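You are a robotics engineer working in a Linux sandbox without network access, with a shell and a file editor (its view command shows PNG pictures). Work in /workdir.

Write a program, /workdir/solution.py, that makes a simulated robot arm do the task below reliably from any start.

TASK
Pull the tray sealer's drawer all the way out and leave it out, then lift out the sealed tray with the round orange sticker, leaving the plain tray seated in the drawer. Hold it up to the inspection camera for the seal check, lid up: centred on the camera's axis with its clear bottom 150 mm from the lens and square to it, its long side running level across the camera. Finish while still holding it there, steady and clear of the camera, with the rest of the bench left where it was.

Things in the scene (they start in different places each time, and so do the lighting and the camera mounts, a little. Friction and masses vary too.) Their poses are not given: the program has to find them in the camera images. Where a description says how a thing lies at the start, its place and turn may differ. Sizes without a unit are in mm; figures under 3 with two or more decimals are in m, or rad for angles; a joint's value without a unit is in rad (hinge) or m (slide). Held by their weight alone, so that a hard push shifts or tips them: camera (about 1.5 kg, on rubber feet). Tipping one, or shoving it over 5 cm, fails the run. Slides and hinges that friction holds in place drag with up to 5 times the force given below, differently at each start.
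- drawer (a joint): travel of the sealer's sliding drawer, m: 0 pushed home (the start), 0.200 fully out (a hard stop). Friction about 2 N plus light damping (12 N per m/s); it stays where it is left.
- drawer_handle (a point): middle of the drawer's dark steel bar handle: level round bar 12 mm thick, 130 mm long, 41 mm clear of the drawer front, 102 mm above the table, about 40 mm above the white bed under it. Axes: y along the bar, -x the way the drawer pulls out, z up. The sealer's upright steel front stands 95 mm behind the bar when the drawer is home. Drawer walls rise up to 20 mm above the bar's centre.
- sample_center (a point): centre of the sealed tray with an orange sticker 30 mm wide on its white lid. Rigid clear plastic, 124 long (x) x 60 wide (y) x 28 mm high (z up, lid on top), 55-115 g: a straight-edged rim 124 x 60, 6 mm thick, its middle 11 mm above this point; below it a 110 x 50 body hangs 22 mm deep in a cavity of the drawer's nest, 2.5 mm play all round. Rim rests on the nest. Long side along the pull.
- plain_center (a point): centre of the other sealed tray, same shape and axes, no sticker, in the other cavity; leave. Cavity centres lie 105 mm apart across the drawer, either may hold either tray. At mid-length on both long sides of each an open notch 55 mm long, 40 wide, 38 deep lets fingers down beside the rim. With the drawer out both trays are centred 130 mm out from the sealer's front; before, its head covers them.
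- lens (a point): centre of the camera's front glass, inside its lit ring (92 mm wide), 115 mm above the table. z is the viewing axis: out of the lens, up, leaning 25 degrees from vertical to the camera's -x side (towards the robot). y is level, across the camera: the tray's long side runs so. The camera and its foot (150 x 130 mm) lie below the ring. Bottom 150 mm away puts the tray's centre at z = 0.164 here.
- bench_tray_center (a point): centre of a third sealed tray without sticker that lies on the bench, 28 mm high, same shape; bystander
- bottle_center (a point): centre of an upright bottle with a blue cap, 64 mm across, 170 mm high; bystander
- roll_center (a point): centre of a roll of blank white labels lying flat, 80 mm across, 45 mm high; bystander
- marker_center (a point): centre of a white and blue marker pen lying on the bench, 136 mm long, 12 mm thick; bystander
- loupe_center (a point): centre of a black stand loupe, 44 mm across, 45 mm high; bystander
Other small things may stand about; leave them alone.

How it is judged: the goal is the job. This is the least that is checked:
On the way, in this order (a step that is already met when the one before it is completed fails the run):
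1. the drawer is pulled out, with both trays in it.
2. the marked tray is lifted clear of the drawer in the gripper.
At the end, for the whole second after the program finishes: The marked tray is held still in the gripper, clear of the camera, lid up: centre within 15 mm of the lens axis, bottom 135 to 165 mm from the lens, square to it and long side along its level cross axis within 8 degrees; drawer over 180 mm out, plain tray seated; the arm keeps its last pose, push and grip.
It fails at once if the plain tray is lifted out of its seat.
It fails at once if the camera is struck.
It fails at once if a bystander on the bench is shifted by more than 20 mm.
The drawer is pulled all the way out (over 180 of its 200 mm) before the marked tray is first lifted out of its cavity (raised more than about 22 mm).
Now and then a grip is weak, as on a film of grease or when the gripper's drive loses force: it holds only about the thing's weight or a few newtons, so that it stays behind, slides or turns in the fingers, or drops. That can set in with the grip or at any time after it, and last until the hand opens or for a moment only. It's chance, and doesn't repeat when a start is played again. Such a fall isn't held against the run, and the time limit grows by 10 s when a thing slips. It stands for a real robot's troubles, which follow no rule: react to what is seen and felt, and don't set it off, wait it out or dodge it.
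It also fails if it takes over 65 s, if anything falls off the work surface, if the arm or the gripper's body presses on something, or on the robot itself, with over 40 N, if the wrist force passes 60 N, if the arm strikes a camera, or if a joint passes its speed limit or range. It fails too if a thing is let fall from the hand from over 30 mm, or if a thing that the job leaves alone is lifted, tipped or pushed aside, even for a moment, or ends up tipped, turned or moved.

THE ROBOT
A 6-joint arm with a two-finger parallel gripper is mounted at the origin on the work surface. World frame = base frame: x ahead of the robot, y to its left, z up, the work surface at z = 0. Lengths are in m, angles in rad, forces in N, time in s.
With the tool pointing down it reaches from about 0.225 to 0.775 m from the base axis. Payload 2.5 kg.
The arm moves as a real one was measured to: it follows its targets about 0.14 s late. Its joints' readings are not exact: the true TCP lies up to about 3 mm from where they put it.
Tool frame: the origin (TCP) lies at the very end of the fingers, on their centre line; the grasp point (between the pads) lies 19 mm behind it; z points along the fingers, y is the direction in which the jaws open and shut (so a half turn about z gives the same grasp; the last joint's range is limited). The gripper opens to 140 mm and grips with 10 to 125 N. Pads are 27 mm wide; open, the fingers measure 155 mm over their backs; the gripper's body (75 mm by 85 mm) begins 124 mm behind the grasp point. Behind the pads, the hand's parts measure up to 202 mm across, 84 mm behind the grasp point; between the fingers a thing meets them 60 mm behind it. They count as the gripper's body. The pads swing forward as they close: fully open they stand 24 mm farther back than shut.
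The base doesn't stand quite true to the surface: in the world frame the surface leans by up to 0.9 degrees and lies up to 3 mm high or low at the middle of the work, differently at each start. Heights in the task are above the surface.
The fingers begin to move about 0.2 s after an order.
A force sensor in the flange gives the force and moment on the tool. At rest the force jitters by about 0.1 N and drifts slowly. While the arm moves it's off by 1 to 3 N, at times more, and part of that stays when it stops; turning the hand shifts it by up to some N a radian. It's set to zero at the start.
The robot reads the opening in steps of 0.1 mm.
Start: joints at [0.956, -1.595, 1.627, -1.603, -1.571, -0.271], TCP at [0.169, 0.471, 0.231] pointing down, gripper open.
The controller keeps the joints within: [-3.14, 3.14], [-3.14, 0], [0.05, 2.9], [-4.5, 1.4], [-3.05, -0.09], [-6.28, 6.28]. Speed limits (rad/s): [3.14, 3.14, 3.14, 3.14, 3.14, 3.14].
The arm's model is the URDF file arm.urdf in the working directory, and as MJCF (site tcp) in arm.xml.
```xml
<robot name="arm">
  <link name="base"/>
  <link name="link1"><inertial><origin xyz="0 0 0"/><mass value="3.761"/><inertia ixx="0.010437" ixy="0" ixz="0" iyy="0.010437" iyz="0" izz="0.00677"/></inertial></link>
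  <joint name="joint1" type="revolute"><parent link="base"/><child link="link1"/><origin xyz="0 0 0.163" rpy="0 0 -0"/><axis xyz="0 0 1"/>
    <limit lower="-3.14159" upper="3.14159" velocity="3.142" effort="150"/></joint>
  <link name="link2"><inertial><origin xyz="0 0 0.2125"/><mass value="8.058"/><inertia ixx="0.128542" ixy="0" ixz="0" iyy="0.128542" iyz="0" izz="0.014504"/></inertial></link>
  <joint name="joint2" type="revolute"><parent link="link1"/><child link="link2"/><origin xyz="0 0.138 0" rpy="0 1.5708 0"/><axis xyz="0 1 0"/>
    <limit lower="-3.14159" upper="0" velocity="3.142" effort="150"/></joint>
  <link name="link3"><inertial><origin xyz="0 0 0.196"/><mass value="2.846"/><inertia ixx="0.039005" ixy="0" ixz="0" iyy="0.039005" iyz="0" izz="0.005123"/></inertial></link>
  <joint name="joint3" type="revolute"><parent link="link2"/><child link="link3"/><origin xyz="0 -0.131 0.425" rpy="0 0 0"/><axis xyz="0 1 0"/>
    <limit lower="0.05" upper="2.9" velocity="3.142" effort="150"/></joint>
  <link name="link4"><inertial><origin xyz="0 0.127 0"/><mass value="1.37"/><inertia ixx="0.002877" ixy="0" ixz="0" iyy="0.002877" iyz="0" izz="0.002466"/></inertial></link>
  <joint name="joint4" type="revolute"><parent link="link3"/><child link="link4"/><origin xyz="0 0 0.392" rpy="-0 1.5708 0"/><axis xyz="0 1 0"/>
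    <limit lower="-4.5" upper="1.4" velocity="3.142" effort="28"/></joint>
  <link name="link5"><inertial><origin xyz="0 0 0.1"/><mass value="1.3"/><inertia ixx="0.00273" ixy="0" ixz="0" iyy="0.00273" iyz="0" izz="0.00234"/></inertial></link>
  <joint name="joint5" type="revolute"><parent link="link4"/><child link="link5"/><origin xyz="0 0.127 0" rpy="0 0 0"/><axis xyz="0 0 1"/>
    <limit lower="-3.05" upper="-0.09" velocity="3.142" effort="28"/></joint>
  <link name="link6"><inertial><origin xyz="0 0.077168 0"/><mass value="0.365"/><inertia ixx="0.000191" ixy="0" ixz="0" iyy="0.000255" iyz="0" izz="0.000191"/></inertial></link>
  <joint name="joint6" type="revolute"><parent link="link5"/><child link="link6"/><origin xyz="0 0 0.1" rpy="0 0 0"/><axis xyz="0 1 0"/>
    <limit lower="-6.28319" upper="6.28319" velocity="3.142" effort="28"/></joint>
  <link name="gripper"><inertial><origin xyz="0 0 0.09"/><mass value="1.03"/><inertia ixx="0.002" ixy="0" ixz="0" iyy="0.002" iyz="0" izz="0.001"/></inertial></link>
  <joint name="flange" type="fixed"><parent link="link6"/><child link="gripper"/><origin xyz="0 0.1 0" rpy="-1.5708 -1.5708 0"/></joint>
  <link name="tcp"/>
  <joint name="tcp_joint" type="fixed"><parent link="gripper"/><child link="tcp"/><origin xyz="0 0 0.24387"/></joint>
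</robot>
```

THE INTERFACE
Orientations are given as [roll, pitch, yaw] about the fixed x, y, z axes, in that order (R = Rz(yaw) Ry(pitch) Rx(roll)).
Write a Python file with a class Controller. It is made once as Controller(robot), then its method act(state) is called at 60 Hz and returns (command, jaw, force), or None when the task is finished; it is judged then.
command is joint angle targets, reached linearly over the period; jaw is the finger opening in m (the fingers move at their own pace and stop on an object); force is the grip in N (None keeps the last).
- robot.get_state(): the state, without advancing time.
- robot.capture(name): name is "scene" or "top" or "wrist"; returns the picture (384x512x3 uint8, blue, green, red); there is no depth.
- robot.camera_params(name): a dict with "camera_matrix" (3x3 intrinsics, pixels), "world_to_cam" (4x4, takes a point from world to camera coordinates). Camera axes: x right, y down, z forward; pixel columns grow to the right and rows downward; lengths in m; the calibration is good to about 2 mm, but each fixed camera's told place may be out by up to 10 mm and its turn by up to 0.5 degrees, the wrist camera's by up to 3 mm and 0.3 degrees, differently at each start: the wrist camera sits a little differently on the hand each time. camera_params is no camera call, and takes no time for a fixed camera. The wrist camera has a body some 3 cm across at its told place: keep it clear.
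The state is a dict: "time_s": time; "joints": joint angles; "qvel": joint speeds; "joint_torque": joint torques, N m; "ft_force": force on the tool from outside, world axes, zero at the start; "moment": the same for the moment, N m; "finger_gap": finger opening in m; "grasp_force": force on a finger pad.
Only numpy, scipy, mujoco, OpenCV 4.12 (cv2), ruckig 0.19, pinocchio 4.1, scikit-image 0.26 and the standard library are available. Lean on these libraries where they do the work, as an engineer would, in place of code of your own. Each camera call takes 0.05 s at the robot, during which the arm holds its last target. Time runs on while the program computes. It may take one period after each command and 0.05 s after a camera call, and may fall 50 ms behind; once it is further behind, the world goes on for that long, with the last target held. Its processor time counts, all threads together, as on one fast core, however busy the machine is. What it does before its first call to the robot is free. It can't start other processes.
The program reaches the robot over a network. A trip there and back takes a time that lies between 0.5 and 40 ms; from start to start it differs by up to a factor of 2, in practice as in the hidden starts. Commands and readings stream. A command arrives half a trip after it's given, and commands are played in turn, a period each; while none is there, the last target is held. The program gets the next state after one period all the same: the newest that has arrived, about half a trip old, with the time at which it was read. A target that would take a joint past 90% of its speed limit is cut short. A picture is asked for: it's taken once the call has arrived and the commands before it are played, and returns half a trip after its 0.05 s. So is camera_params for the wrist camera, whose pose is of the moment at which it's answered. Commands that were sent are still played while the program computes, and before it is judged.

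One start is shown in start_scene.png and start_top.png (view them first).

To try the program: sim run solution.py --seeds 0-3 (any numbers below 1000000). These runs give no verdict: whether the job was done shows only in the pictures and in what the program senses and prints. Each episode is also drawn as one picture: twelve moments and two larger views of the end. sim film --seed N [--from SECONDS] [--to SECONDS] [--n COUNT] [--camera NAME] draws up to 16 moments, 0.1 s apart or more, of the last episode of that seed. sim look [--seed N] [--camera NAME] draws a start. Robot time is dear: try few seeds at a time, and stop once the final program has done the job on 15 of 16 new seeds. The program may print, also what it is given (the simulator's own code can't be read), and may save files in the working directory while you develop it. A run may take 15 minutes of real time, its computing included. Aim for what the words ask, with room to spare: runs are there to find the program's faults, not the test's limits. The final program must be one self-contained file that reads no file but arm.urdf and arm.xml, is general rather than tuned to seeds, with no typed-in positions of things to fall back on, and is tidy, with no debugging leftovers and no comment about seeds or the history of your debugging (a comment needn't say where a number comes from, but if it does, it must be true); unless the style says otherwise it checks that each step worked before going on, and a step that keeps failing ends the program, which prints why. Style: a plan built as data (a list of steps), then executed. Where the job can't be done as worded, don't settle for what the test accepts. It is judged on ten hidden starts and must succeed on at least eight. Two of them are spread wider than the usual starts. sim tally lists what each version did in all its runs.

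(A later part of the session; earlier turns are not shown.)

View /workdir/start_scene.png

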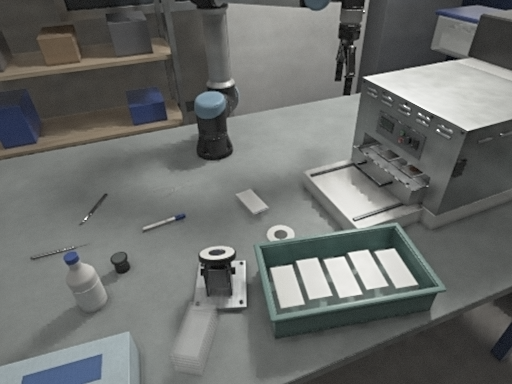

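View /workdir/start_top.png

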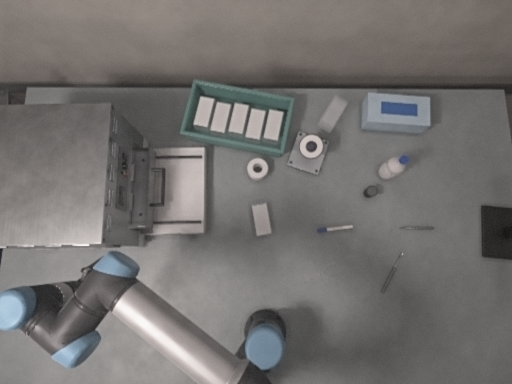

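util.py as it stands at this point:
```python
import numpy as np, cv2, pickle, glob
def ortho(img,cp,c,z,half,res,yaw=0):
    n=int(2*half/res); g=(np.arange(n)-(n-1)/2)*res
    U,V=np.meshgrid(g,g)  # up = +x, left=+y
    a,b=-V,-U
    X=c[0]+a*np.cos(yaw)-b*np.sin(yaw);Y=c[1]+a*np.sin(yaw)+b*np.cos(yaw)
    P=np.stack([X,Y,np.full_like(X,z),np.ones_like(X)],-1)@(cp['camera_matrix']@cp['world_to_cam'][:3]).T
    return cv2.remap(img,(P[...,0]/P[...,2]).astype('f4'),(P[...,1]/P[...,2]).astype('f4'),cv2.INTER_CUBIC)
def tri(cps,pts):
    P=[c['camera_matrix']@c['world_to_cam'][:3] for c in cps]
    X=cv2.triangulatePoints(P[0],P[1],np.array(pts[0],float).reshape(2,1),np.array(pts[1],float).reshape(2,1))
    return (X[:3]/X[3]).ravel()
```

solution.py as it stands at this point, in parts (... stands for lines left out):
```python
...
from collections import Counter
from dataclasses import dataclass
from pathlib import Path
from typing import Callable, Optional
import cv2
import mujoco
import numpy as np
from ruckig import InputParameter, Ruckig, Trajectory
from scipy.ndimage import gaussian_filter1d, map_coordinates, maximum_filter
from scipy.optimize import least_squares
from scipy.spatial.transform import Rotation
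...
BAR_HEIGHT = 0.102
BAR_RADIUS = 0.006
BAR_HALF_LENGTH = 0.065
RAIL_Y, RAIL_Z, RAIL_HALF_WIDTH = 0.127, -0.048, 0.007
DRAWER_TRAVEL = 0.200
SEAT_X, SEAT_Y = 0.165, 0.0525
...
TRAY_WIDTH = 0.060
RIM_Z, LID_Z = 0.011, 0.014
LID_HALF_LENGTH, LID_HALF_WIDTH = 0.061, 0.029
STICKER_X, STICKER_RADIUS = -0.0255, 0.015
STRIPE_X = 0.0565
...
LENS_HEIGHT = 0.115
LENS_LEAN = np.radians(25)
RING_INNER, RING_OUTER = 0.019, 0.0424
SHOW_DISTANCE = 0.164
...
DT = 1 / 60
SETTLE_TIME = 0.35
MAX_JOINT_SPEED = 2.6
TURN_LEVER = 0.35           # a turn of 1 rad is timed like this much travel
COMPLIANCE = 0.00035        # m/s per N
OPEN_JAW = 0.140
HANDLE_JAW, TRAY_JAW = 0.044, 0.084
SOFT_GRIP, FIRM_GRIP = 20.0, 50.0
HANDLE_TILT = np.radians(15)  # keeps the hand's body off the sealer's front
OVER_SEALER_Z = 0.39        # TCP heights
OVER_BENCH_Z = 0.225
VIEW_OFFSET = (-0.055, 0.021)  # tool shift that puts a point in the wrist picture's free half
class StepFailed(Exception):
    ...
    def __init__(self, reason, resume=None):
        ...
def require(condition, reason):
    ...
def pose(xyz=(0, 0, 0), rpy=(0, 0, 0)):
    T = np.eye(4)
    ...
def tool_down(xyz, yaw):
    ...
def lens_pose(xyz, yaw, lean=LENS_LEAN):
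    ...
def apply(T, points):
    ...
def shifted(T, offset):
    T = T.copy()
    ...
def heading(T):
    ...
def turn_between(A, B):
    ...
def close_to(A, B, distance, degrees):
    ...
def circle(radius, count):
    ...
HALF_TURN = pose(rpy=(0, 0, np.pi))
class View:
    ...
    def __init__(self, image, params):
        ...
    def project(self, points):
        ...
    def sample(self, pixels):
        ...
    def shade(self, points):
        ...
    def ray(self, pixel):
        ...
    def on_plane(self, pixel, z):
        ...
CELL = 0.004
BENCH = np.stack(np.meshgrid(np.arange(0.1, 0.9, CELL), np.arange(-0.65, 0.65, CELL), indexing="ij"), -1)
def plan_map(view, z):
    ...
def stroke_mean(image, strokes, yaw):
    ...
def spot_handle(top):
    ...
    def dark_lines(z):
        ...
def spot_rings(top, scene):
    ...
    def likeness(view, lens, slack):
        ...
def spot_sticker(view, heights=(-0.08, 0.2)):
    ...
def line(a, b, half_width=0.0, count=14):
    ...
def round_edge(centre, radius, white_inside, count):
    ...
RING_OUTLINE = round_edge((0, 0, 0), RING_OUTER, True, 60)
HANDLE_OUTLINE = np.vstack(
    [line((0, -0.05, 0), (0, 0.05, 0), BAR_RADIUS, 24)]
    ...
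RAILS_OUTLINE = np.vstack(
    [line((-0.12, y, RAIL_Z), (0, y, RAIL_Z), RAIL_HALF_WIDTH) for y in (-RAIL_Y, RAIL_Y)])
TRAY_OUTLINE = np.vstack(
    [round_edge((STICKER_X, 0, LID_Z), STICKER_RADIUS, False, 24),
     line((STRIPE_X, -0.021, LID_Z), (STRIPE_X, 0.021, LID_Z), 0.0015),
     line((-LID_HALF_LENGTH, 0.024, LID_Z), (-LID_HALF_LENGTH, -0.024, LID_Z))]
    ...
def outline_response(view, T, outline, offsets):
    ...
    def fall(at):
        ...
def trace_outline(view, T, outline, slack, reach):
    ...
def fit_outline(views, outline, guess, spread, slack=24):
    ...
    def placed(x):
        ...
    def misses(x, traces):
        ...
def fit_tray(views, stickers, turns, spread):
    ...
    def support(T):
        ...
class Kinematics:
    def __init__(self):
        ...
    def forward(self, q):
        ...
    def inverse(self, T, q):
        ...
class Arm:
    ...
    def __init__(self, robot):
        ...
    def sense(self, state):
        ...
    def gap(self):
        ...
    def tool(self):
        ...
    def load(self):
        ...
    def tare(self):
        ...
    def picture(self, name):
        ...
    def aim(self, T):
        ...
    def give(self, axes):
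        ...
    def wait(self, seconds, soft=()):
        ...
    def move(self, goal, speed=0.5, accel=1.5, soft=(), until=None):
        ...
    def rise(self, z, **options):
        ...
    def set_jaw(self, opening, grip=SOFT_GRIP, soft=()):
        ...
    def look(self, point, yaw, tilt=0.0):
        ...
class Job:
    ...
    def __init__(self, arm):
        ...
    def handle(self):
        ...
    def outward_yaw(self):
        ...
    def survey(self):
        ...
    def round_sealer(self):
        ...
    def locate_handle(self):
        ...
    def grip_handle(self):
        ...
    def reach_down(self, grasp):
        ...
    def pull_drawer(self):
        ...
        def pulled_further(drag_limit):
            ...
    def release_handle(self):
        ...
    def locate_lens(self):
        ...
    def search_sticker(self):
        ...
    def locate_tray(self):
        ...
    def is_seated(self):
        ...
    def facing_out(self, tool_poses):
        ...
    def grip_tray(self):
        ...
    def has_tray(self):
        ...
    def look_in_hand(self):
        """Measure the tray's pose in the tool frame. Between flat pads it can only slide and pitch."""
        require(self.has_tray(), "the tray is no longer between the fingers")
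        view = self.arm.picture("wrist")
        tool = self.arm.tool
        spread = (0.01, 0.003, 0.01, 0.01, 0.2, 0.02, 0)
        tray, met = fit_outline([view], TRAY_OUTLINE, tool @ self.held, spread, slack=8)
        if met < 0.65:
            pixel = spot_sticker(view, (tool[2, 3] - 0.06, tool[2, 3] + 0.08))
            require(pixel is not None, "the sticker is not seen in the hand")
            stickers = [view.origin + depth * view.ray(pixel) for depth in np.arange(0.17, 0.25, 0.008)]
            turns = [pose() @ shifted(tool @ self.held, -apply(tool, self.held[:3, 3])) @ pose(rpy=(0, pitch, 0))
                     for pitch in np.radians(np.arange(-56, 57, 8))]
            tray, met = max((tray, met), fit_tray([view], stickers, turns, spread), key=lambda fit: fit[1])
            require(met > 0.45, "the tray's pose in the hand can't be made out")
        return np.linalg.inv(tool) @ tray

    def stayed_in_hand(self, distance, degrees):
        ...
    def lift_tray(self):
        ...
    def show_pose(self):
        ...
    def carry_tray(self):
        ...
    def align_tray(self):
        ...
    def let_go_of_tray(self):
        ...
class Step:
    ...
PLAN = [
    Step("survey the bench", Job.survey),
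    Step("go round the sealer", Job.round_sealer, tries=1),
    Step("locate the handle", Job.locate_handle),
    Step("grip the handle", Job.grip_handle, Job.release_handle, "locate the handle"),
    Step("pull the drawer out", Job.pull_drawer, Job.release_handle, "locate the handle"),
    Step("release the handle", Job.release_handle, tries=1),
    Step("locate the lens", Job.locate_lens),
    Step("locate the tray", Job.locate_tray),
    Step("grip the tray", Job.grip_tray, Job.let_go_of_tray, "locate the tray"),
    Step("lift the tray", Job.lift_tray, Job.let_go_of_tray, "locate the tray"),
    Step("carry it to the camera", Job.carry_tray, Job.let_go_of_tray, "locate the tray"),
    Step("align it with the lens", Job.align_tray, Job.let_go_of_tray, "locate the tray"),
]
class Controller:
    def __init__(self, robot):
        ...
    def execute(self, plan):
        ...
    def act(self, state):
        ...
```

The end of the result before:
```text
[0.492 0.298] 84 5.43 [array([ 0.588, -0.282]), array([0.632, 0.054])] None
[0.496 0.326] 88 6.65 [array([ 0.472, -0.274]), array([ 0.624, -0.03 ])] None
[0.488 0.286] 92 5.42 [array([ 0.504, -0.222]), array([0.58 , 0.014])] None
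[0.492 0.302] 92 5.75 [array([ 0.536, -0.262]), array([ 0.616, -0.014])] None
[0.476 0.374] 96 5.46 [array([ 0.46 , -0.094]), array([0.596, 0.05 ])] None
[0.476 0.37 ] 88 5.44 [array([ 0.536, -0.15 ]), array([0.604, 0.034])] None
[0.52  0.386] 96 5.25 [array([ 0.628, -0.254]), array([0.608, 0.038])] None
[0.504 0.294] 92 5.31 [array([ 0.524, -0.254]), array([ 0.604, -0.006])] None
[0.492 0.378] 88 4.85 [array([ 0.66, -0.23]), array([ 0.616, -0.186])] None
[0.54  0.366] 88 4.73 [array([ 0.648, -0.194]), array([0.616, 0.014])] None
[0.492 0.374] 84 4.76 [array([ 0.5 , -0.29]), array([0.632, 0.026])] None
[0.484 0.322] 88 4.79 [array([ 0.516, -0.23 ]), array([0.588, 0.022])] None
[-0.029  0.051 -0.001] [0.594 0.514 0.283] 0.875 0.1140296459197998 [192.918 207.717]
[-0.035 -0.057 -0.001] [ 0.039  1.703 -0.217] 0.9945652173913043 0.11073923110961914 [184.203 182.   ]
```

```bash
cd /workdir; sed -i '/^from pathlib/d; s/\[pose() @ shifted/[shifted/' solution.py; cat solution.py hook.py > dev.py; sim run dev.py --seeds 0-2
```

```text
seed 0: ran (56.55 s, 2.6 s of it while the program computed)
  peaks (forces smoothed over 0.04 s; joint_speed as a share of its limit): {'wrist_N': 17.94, 'joint_speed': 0.42}
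  printed:
      hand t=26.3 [ -0.3   1.6 -15.5] pitch -0.0 met 0.74 gap 58.1 F 50.0
      hand t=27.5 [ -0.2   1.5 -16. ] pitch -0.2 met 0.70 gap 58.1 F 50.1
      hand t=31.4 [ -0.5   0.9 -12.8] pitch 0.9 met 0.68 gap 57.8 F 55.5
      hand t=32.4 [  1.7  -0.4 -17.8] pitch -0.8 met 0.75 gap 57.8 F 55.5
      hand t=33.6 [ -0.3   0.4 -13.7] pitch 0.8 met 0.71 gap 57.8 F 55.5
      hand t=34.6 [  1.7  -0.7 -18.2] pitch -0.6 met 0.65 gap 57.8 F 55.5
    35.2 s: 'align it with the lens' failed: the tray keeps moving in the fingers
      hand t=47.3 [-0.8  1.5 -7. ] pitch 0.7 met 0.71 gap 57.7 F 49.5
      hand t=48.6 [-1.1  1.  -6.1] pitch 0.7 met 0.65 gap 57.7 F 50.1
      hand t=52.4 [-0.6  0.7 -7.5] pitch -0.6 met 0.66 gap 57.7 F 50.1
      hand t=52.9 [-0.2  0.7 -8.3] pitch -0.9 met 0.55 gap 57.7 F 50.1
      hand t=54.0 [-0.9  1.  -6.4] pitch 0.2 met 0.74 gap 57.7 F 50.1
      hand t=55.0 [-0.8  0.9 -7. ] pitch -0.1 met 0.73 gap 57.7 F 50.1
    Done: the drawer is out and the marked tray is held at the inspection camera.
      mets [1.0, 1.0, 0.97, 0.96, 0.74, 0.7, 0.68, 0.75, 0.71, 0.65, 0.95, 0.95, 0.71, 0.65, 0.66, 0.61, 0.51, 0.55, 0.74, 0.73] travel 0.1965
      lens [ 0.5835 -0.2785  0.1148] [-17.8  25.7] home [0.4795 0.2972 0.1047] 83.5
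      tray in home [-0.03    0.0486  0.013 ] [12.  -2.  -1.2]
       /workdir/d/r_1799219413.484.pkl
seed 1: ran (56.42 s, 2.6 s of it while the program computed)
  peaks (forces smoothed over 0.04 s; joint_speed as a share of its limit): {'wrist_N': 19.72, 'joint_speed': 0.54}
  printed:
      hand t=26.2 [ -0.1  -2.1 -14.6] pitch 1.4 met 0.83 gap 58.1 F 50.4
      hand t=27.5 [ -0.   -2.2 -14.7] pitch 1.2 met 0.80 gap 58.1 F 50.1
      hand t=31.1 [  2.3  -3.2 -20.6] pitch -2.2 met 0.61 gap 58.1 F 50.2
      hand t=32.3 [ -0.3  -2.2 -14.4] pitch 1.0 met 0.72 gap 58.1 F 50.2
      hand t=33.5 [  3.   -3.5 -22.2] pitch -2.9 met 0.73 gap 58.1 F 50.2
      hand t=34.7 [ -0.1  -2.3 -15. ] pitch 0.7 met 0.72 gap 58.1 F 50.2
    35.4 s: 'align it with the lens' failed: the tray keeps moving in the fingers
      hand t=48.3 [ -0.3  -1.9 -14.1] pitch 1.7 met 0.82 gap 58.1 F 49.5
      hand t=49.6 [ -0.3  -2.1 -14.3] pitch 1.7 met 0.82 gap 58.1 F 50.2
      hand t=53.2 [  0.7  -2.4 -16.8] pitch -0.4 met 0.70 gap 58.1 F 50.2
      hand t=54.3 [  0.   -2.2 -15.4] pitch 0.1 met 0.68 gap 58.1 F 50.2
      hand t=54.9 [  0.1  -2.2 -15.5] pitch 0.2 met 0.66 gap 58.1 F 50.2
    Done: the drawer is out and the marked tray is held at the inspection camera.
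      mets [0.98, 1.0, 1.0, 1.0, 0.83, 0.8, 0.58, 0.61, 0.61, 0.72, 0.58, 0.58, 0.73, 0.72, 1.0, 1.0, 0.82, 0.82, 0.7, 0.68, 0.66] travel 0.2000
      lens [ 0.471  -0.1017  0.1152] [ 6.3 25. ] home [0.4818 0.3657 0.1014] 95.1
      tray in home [-0.0351 -0.0583 -0.0014] [-0.1  1.8  0.2]
       /workdir/d/r_1799219413.861.pkl
seed 2: ran (36.13 s, 2.38 s of it while the program computed)
  peaks (forces smoothed over 0.04 s; joint_speed as a share of its limit): {'wrist_N': 17.35, 'joint_speed': 0.49}
  printed:
      hand t=26.1 [  0.9   0.5 -17.5] pitch -1.7 met 0.71 gap 58.1 F 50.1
      hand t=27.3 [  0.    0.6 -15.3] pitch -0.3 met 0.86 gap 58.1 F 50.1
      hand t=31.2 [ -0.9   0.4 -12.5] pitch 1.3 met 0.79 gap 58.1 F 50.2
      hand t=32.3 [  1.   -0.  -16.9] pitch -1.7 met 0.72 gap 58.1 F 50.2
      hand t=33.5 [ -0.5   0.4 -13.4] pitch 0.5 met 0.70 gap 58.1 F 50.2
      hand t=34.5 [ -0.4   0.4 -13.5] pitch 0.3 met 0.67 gap 58.1 F 50.2
    Done: the drawer is out and the marked tray is held at the inspection camera.
      mets [0.99, 1.0, 0.9, 0.88, 0.71, 0.86, 0.79, 0.72, 0.7, 0.67] travel 0.1948
      lens [ 0.4668 -0.2692  0.1101] [-8.  25.1] home [0.482  0.3241 0.1032] 89.5
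      tray in home [-0.0298  0.0515 -0.0001] [1.  0.2 0.2]
       /workdir/d/r_1799219363.619.pkl
seed 0 drawn, picture: /workdir/pics/film_20_0.png
seed 1 drawn, picture: /workdir/pics/film_20_1.png
seed 2 drawn, picture: /workdir/pics/film_20_2.png
3 run
```

```bash
cd /workdir; cat > ov.py <<'E'
import sys
from util import *
from solution import *
def overlay(L,sel,crop=(60,340,150,410),k=2):
    R=[]
    for i in sel:
        idx,o,g,T,met=L['fits'][i]; n,im,p,t,_=L['pics'][idx[0]]; v=View(im,p)
        im=cv2.resize(im,None,fx=k,fy=k,interpolation=cv2.INTER_CUBIC)
        for q in v.project(apply(T,o[:,:3])): cv2.circle(im,tuple(np.round(q*k+(k-1)/2).astype(int)),1,(0,0,255),-1)
        im=im[crop[0]*k:crop[1]*k,crop[2]*k:crop[3]*k].copy(); cv2.putText(im,'%d t%.1f %.2f'%(i,t,met),(5,20),0,0.7,(0,255,0),2); R.append(im)
    return np.hstack(R)
E
python -c "
from ov import *
a=pickle.load(open('d/r_1799219413.484.pkl','rb'));b=pickle.load(open('d/r_1799219413.861.pkl','rb'))
cv2.imwrite('d/m.png',np.vstack([overlay(a,[5,6,7],k=3,crop=(90,340,170,400)),overlay(b,[5,7,9],k=3,crop=(90,340,170,400))]))
import itertools
for k,g in itertools.groupby(a['tr'],lambda r:r[0]):
    g=list(g);print(k,g[0][1]['time_s'],np.max([np.abs(r[3]) for r in g],0).round(1))
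"
```

View /workdir/d/m.png

View /workdir/pics/film_20_0.png

```text
survey 0.0 [0. 0. 0.]
round_sealer 2.45 [10.8 11.   3.1]
locate_handle 5.05 [10.  11.6  3.2]
grip_handle 7.3167 [11.  12.   5.4]
pull_drawer 10.8083 [ 4.  12.8  6.1]
release_handle 14.925 [ 4.1 18.   6.4]
locate_lens 16.5417 [12.4 11.8  4.3]
locate_tray 19.5917 [12.  15.1  3.9]
grip_tray 22.5917 [12.7 11.6  4.8]
lift_tray 26.2917 [1.8 0.9 4.8]
carry_tray 27.5417 [3.5 2.7 2.9]
align_tray 30.9083 [2.6 1.  0.9]
let_go_of_tray 35.2333 [ 3.   4.7 17.2]
locate_tray 41.6667 [2.1 2.7 2. ]
grip_tray 43.6583 [1.9 2.2 5.6]
lift_tray 47.3083 [1.9 1.4 5.5]
carry_tray 48.5583 [3.1 2.7 4.3]
align_tray 51.8583 [2.2 1.2 3.1]
 54.975 [1.4 0.  2.6]
```

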